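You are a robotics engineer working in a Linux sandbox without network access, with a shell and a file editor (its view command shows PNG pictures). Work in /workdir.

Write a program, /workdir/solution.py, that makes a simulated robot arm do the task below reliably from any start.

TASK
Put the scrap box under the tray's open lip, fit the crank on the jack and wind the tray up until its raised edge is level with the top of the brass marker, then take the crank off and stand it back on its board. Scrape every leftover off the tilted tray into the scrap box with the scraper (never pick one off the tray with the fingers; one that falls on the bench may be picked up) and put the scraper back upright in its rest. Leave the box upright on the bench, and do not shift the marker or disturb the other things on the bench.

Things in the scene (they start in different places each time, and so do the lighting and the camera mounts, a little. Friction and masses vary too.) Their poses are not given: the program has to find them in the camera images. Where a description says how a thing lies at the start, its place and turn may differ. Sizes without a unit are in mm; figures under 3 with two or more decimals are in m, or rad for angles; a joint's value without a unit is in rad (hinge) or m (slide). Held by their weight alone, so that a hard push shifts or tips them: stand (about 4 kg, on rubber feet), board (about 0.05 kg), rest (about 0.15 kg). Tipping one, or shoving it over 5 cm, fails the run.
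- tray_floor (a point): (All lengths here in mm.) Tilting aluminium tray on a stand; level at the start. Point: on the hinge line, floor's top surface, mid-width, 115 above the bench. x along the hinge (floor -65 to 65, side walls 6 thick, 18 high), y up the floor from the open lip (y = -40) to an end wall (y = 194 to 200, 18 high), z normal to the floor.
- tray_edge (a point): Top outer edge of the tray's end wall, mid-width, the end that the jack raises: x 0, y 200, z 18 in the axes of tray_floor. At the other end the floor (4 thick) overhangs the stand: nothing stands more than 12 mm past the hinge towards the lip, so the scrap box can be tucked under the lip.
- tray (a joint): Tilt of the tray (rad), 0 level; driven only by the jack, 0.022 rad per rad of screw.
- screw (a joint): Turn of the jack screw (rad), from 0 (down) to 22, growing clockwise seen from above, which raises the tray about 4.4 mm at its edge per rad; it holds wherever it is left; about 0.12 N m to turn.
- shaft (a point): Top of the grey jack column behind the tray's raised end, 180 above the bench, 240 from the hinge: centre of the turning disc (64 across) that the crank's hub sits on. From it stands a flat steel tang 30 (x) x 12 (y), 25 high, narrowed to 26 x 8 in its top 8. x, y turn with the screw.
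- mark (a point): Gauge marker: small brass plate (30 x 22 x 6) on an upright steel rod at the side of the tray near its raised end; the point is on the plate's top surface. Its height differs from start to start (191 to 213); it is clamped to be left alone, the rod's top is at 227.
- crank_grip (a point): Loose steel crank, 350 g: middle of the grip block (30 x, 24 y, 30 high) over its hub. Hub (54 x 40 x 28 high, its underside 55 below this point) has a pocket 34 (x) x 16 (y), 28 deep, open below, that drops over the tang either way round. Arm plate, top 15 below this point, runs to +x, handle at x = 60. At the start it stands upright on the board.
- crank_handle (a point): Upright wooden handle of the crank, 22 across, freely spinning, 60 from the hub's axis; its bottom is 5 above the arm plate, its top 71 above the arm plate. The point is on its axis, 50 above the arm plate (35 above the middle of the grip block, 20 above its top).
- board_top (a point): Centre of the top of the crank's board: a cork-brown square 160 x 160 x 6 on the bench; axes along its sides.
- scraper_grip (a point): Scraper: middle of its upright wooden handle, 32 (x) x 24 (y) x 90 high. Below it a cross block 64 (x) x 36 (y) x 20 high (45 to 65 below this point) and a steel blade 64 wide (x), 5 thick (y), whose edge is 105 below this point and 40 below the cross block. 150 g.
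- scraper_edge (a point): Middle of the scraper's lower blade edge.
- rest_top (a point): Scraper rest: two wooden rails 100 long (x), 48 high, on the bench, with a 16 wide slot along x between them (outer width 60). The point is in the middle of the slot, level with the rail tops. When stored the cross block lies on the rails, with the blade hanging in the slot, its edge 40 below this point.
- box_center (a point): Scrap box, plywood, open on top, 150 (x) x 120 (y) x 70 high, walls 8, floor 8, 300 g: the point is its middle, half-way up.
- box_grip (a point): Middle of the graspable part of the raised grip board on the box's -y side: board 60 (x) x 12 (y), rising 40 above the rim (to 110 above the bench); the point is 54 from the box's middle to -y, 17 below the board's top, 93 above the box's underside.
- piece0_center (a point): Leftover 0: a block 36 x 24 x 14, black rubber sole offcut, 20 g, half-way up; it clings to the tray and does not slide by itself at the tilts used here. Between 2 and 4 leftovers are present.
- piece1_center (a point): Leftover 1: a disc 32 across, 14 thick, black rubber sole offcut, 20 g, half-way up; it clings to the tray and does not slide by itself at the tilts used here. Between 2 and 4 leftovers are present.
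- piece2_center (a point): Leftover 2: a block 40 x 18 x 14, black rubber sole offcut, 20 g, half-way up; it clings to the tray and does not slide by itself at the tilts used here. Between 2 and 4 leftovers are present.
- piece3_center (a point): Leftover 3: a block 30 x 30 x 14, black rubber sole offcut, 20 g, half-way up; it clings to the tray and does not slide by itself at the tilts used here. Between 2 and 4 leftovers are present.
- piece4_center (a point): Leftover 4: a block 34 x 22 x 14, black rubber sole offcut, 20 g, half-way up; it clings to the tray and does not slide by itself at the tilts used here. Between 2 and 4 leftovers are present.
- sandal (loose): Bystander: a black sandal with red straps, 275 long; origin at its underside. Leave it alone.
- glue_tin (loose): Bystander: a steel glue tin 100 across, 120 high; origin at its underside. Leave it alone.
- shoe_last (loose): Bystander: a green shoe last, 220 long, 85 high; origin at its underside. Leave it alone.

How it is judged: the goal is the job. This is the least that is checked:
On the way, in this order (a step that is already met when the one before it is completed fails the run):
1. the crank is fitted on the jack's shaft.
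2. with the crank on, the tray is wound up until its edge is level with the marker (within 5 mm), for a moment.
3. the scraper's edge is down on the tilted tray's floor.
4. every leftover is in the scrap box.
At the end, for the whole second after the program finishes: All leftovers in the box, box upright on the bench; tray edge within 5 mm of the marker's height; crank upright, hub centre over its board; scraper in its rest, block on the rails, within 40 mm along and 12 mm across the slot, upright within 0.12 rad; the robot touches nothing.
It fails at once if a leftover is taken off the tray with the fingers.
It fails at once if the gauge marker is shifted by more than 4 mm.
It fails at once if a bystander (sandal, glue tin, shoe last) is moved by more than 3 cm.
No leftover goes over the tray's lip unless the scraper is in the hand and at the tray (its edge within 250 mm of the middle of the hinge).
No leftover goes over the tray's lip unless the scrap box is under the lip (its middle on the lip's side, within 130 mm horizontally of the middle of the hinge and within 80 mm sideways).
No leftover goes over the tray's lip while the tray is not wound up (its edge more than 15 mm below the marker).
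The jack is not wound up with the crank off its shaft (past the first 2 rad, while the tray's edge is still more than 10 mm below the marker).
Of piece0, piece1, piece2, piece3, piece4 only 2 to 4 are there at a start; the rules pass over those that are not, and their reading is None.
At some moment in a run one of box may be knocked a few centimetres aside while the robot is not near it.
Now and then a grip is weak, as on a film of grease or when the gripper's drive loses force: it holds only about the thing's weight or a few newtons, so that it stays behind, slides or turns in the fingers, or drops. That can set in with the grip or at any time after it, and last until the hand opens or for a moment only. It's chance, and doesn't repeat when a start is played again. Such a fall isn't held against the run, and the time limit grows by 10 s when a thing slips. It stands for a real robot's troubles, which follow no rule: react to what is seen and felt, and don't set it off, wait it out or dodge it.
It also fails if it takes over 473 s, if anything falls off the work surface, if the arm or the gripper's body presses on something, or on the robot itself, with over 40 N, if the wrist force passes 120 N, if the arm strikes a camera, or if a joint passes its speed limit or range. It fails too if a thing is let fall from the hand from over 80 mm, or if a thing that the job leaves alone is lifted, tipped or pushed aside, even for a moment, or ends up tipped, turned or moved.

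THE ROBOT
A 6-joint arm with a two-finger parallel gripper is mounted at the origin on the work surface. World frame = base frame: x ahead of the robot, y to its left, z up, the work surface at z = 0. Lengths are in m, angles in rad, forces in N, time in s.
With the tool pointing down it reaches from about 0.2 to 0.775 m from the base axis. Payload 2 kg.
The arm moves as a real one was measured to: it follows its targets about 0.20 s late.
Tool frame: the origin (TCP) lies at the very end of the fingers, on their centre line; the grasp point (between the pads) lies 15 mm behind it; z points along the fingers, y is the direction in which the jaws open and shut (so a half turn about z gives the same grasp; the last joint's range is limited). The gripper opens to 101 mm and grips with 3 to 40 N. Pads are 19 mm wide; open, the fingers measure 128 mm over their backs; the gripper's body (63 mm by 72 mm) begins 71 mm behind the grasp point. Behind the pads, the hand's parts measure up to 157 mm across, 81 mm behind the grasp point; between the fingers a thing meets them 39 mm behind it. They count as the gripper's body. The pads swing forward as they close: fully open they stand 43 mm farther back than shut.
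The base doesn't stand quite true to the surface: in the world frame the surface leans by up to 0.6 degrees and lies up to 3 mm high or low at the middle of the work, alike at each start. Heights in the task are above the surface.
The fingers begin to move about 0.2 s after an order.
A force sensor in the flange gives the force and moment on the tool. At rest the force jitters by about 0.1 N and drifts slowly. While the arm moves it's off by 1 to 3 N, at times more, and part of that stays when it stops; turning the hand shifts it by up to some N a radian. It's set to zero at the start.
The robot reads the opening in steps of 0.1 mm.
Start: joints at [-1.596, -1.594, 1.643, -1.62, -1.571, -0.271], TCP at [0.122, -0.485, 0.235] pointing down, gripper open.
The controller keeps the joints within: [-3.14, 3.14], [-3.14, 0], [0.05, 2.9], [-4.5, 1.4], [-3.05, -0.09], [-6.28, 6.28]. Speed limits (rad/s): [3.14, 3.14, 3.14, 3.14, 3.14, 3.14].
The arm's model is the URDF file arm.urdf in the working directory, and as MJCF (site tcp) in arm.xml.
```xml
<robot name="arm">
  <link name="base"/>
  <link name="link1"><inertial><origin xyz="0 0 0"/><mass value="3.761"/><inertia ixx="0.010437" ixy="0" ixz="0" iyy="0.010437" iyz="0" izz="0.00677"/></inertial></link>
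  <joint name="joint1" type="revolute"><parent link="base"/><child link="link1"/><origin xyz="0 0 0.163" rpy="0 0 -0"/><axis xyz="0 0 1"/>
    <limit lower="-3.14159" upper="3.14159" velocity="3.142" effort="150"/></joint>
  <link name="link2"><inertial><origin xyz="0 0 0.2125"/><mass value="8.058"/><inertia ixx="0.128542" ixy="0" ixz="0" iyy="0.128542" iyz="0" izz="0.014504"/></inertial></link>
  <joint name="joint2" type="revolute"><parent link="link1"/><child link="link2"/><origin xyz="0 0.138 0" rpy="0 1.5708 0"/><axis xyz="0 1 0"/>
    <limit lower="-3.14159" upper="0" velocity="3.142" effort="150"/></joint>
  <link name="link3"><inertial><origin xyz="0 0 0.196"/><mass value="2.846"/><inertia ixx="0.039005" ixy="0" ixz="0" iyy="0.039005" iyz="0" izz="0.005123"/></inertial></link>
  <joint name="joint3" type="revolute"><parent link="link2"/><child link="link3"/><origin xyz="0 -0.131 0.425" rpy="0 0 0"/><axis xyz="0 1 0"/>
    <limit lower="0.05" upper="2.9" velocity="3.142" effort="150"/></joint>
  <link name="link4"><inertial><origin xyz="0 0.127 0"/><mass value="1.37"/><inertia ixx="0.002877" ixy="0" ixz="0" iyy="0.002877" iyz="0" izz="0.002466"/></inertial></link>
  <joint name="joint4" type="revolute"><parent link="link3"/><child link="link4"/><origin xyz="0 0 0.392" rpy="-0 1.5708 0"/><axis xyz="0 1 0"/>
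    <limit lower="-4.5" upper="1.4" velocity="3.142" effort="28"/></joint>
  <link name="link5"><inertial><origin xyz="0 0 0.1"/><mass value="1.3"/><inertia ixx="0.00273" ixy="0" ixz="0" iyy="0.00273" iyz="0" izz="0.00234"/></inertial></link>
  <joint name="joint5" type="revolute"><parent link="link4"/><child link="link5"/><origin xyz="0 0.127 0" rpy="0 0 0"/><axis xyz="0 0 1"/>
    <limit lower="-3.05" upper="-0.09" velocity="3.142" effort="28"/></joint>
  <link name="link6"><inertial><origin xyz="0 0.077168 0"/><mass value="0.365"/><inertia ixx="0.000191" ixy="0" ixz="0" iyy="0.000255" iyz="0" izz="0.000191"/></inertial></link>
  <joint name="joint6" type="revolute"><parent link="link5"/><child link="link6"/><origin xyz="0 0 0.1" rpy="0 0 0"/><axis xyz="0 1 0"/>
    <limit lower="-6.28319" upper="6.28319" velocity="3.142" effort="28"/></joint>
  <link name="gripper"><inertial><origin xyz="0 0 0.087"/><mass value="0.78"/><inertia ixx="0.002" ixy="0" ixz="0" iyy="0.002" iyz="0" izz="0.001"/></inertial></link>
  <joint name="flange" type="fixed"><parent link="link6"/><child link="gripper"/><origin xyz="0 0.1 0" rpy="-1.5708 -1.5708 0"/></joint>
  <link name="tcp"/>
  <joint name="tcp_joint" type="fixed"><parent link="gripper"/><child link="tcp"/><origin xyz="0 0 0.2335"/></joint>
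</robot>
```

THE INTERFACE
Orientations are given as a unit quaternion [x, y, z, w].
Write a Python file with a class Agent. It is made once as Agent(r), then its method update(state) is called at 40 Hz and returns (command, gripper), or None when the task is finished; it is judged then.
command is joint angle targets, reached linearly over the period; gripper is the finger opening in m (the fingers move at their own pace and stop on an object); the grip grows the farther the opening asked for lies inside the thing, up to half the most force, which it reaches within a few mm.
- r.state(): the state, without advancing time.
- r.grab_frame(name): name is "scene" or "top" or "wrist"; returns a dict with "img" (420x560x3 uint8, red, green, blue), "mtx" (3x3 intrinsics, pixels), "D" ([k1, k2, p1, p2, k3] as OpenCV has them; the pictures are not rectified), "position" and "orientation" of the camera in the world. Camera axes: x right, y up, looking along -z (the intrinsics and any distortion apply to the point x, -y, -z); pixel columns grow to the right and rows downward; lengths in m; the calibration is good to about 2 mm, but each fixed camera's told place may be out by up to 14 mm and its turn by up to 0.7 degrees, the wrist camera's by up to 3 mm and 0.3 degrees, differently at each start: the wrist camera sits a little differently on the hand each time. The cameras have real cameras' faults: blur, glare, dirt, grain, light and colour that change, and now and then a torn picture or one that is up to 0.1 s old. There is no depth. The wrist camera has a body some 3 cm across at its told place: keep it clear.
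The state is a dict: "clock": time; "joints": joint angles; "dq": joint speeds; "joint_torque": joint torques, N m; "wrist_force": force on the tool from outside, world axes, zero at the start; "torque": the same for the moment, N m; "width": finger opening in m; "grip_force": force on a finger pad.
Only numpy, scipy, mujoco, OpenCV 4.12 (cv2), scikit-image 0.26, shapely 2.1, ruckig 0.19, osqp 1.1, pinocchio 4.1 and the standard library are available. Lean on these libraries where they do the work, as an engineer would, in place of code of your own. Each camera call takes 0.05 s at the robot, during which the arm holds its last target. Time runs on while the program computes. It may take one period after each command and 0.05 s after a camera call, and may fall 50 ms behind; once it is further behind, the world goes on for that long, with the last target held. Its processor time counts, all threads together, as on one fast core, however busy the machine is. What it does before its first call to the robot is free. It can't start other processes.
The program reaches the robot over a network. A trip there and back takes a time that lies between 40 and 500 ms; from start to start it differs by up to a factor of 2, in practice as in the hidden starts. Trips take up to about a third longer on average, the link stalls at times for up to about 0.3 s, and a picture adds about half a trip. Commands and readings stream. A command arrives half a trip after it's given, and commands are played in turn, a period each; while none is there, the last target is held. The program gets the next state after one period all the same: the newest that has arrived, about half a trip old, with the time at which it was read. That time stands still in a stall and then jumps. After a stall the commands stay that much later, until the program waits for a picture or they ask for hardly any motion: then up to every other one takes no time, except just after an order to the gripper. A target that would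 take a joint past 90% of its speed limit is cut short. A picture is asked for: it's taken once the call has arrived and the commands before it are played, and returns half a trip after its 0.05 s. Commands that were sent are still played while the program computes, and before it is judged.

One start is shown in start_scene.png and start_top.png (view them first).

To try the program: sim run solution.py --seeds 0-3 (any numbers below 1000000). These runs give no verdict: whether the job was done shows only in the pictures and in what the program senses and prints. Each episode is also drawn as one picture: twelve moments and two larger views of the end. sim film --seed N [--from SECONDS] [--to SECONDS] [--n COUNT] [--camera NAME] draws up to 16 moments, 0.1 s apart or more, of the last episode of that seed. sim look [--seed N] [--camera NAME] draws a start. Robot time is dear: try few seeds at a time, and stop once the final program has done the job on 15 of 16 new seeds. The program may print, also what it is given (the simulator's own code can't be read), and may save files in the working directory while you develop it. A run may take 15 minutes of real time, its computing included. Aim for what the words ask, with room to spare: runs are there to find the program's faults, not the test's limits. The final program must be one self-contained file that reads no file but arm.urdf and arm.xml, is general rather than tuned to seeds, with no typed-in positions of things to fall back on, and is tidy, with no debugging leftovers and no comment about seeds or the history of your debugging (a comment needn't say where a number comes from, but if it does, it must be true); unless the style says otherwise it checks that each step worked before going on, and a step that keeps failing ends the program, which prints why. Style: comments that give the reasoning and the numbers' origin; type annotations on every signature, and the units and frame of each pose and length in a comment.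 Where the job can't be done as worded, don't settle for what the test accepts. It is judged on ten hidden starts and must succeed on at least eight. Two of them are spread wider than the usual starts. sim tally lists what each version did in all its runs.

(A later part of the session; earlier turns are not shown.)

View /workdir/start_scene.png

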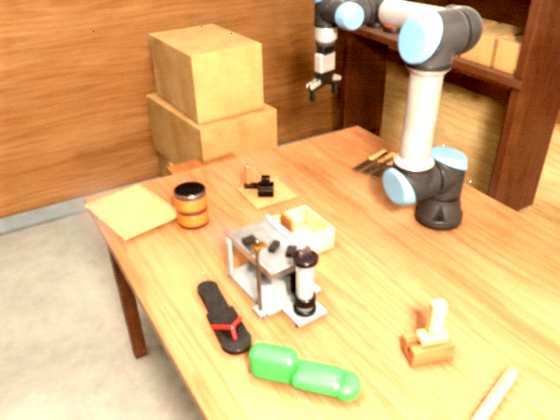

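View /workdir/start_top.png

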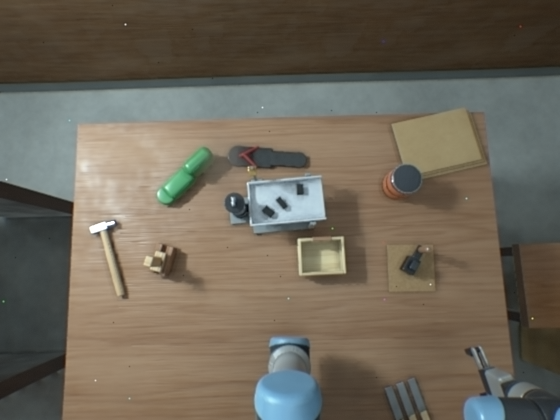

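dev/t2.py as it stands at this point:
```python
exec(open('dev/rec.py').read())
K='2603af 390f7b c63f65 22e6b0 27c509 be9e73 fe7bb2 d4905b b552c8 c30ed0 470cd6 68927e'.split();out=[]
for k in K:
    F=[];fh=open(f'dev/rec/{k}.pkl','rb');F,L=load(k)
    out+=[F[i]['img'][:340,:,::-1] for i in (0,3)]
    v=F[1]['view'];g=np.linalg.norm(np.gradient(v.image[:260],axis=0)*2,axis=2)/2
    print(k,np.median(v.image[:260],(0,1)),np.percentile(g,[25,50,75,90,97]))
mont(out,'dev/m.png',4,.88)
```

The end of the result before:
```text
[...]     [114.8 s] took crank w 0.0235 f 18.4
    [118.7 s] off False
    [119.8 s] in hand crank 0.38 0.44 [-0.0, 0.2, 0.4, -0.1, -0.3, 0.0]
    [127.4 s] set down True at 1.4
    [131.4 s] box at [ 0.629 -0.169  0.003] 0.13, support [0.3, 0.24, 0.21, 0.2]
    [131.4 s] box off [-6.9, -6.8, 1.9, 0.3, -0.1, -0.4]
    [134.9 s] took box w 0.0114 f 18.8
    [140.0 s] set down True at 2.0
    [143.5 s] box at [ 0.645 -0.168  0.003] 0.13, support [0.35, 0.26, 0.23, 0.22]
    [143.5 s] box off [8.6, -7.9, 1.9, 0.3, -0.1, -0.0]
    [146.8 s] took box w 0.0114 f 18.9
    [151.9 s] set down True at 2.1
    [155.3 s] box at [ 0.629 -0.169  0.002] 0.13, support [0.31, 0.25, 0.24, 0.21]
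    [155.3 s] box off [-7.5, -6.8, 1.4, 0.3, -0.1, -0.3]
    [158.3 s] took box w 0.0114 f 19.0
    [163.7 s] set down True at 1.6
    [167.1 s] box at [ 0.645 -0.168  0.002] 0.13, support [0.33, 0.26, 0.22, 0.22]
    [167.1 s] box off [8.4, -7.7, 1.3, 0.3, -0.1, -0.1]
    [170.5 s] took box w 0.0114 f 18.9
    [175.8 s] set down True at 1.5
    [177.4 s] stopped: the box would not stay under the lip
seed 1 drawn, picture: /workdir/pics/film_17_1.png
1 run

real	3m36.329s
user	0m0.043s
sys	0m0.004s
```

```bash
cd /workdir; python dev/rec.py 4dfd5d 55 145;python dev/rec.py 4dfd5d plot 72 120
```

View /workdir/dev/m.png

View /workdir/dev/p.png

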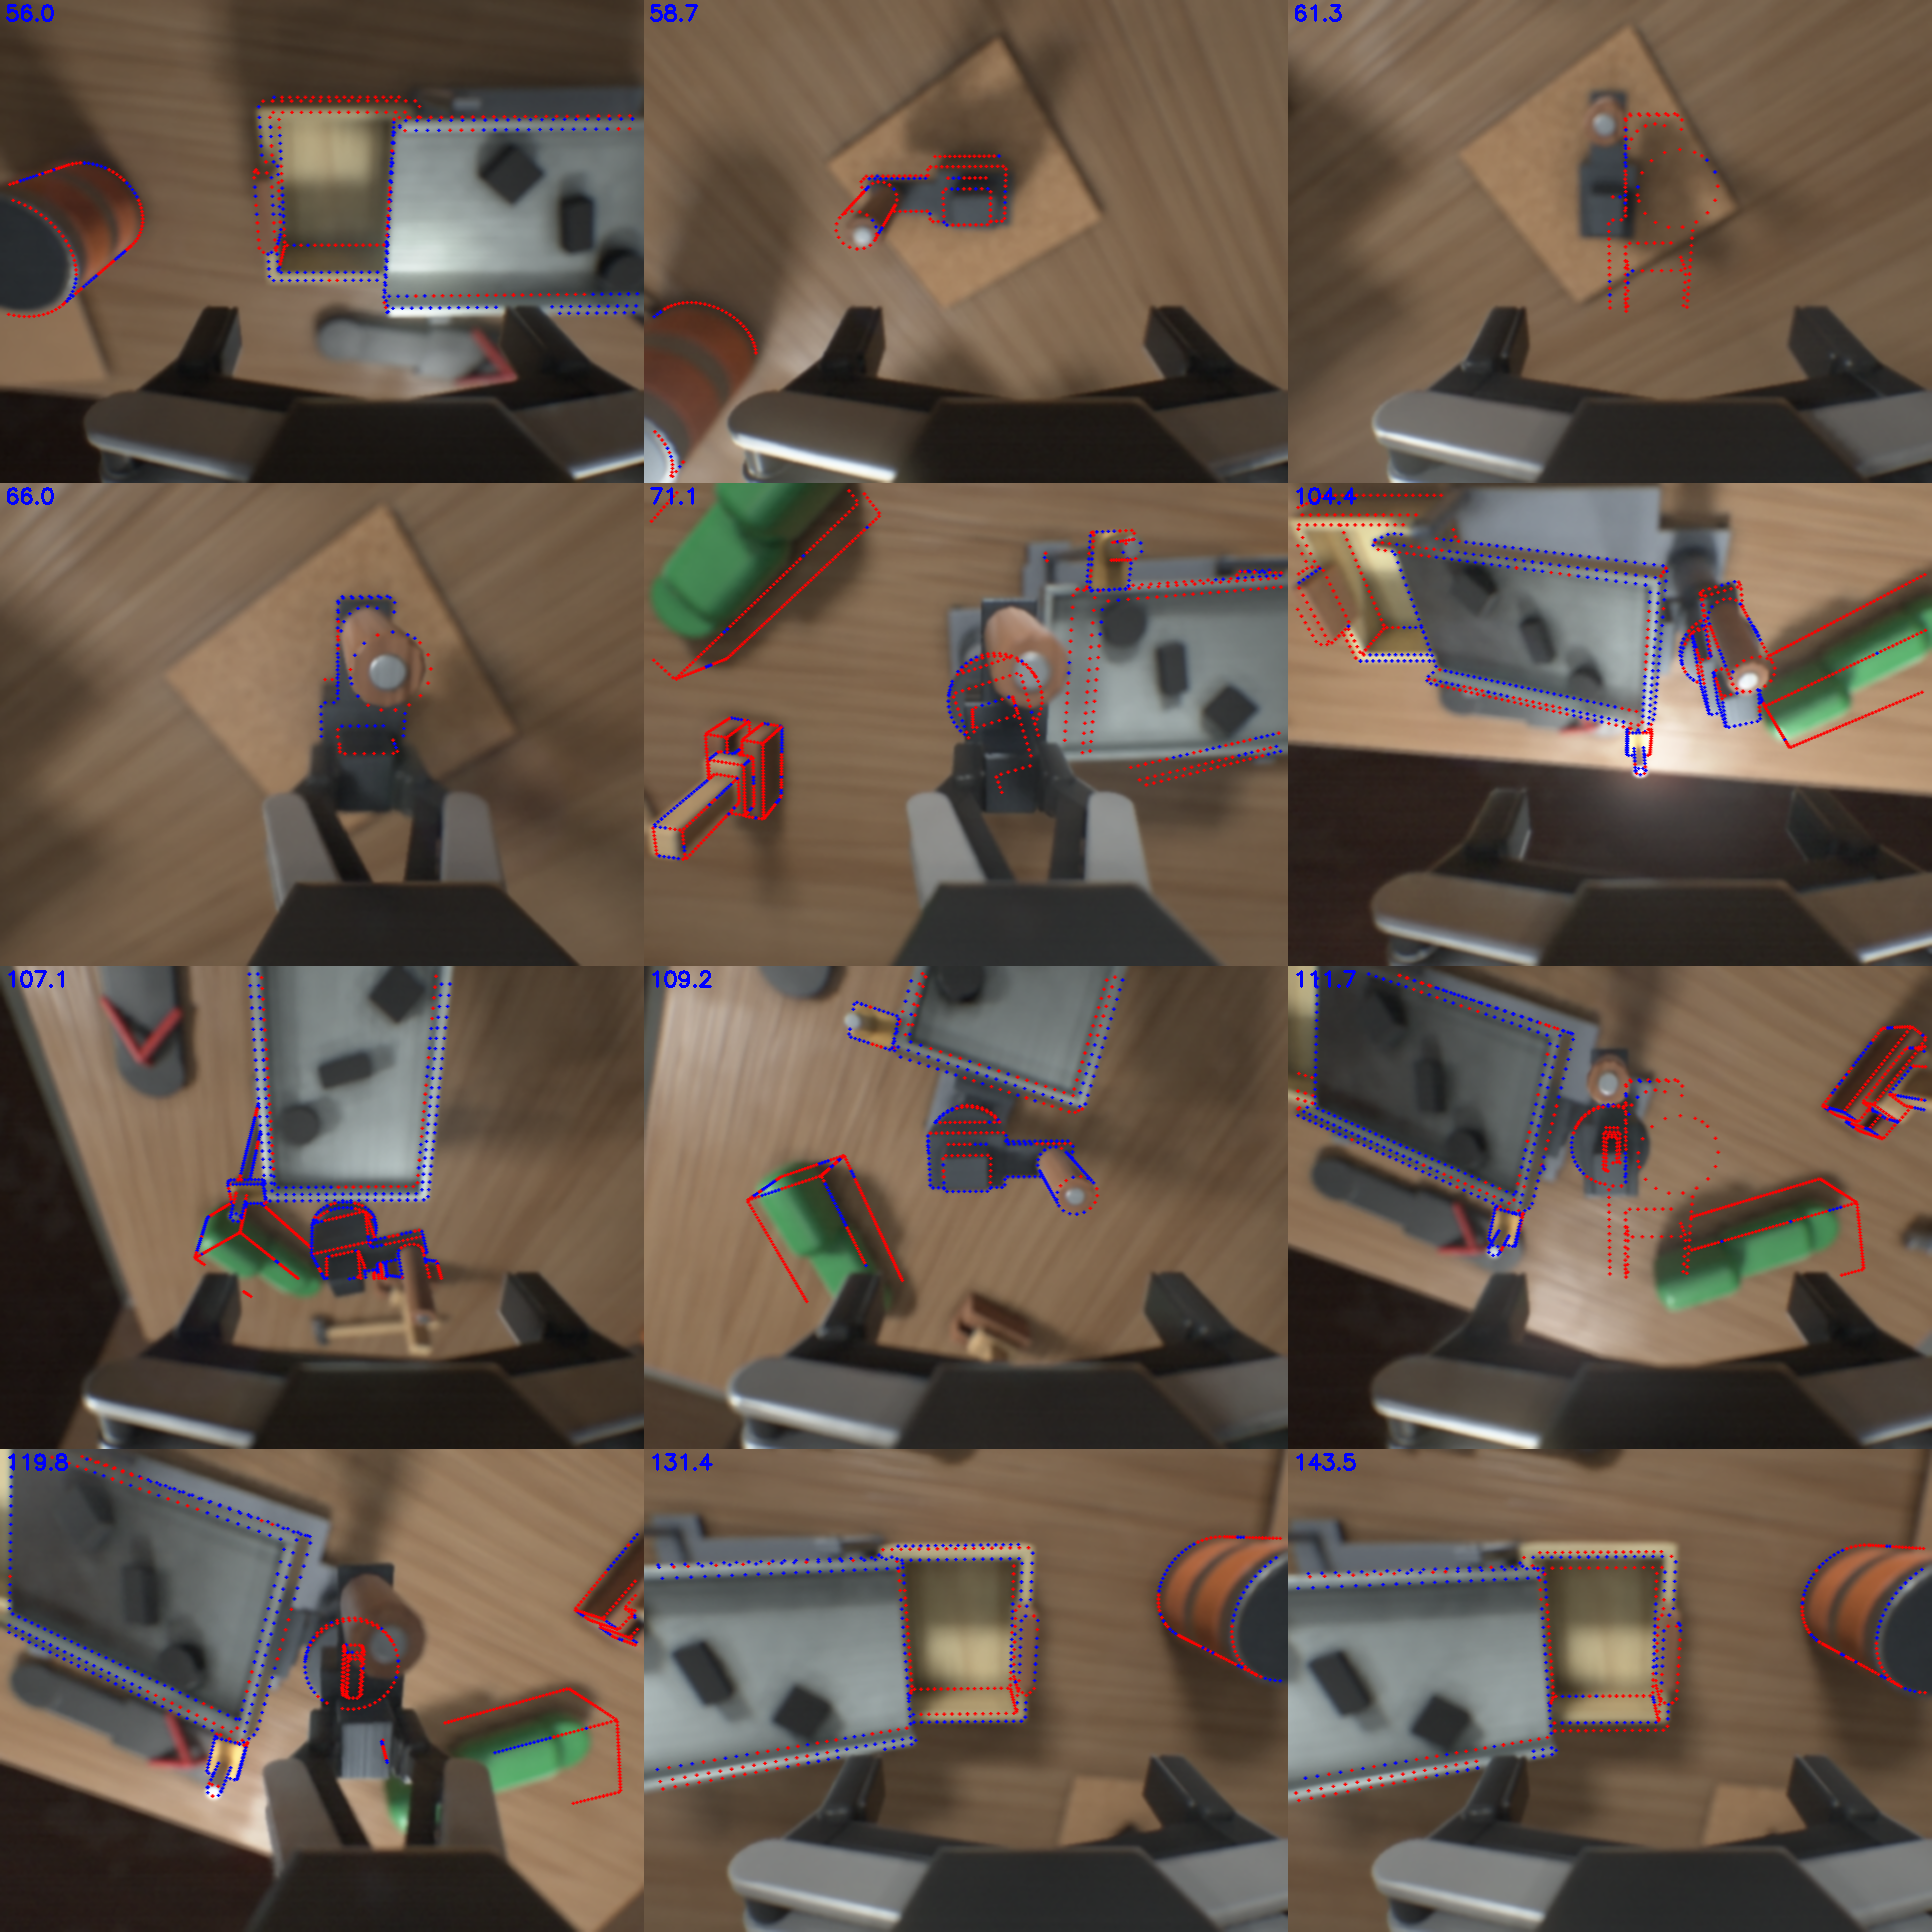

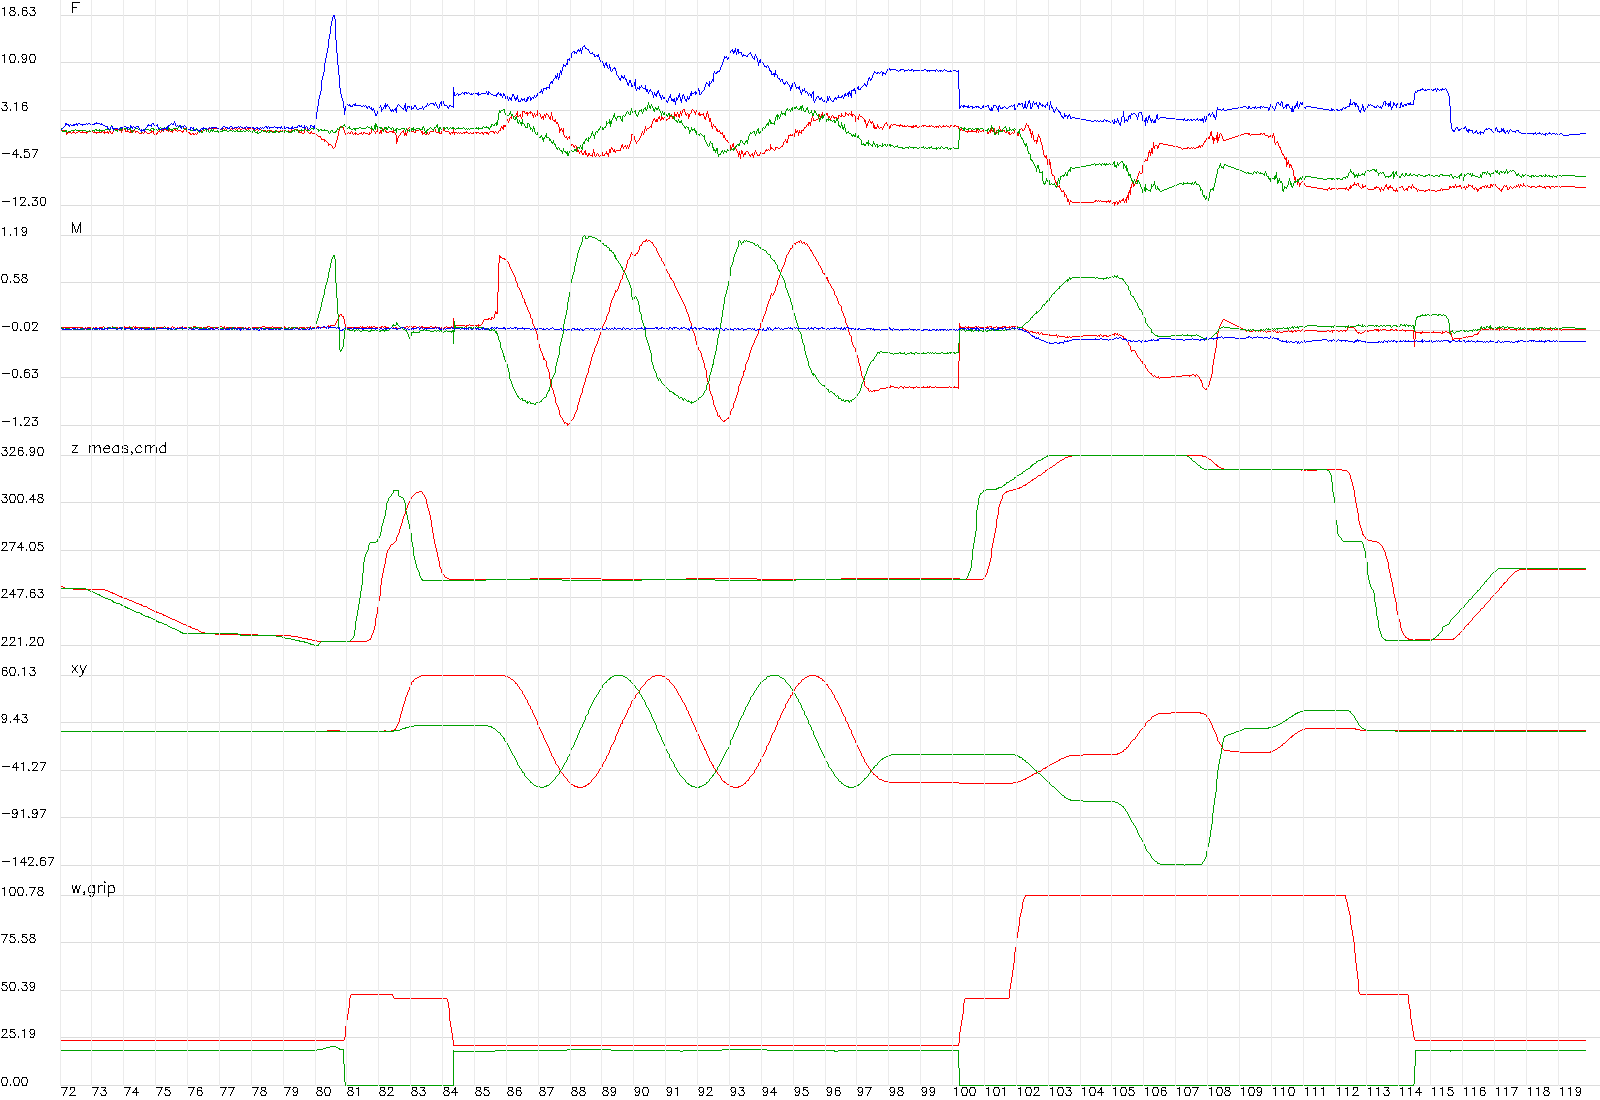

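```bash
cd /workdir; cat > dev/t2.py <<'E'
exec(open('dev/rec.py').read())
F,L=load('4dfd5d');out=[]
SHAPES['crank'].append(rod(60,0,5,111,112.5));CREASES['crank']=crease_samples(SHAPES['crank'],.002)
for f in F:
    if f['parent'].get('crank')=='hand' : out.append(overlay(scene_of(f),f['view'],['crank'],3.5,640))
for t in (58.7,61.3,104.4,107.1,109.2,111.7):
    f=min(F,key=lambda f:abs(f['t']-t));sc=scene_of(f if t>108 else f['after'] if t>100 else F[12])
    if t<100: sc.put('crank',pose((.3871,-.3972,.0084),(0,0,np.radians(-34.1))))
    out.append(overlay(sc,f['view'],['crank'],4.5,640))
mont(out,'dev/m.png',3)
E
python dev/t2.py
```

View /workdir/dev/m.png

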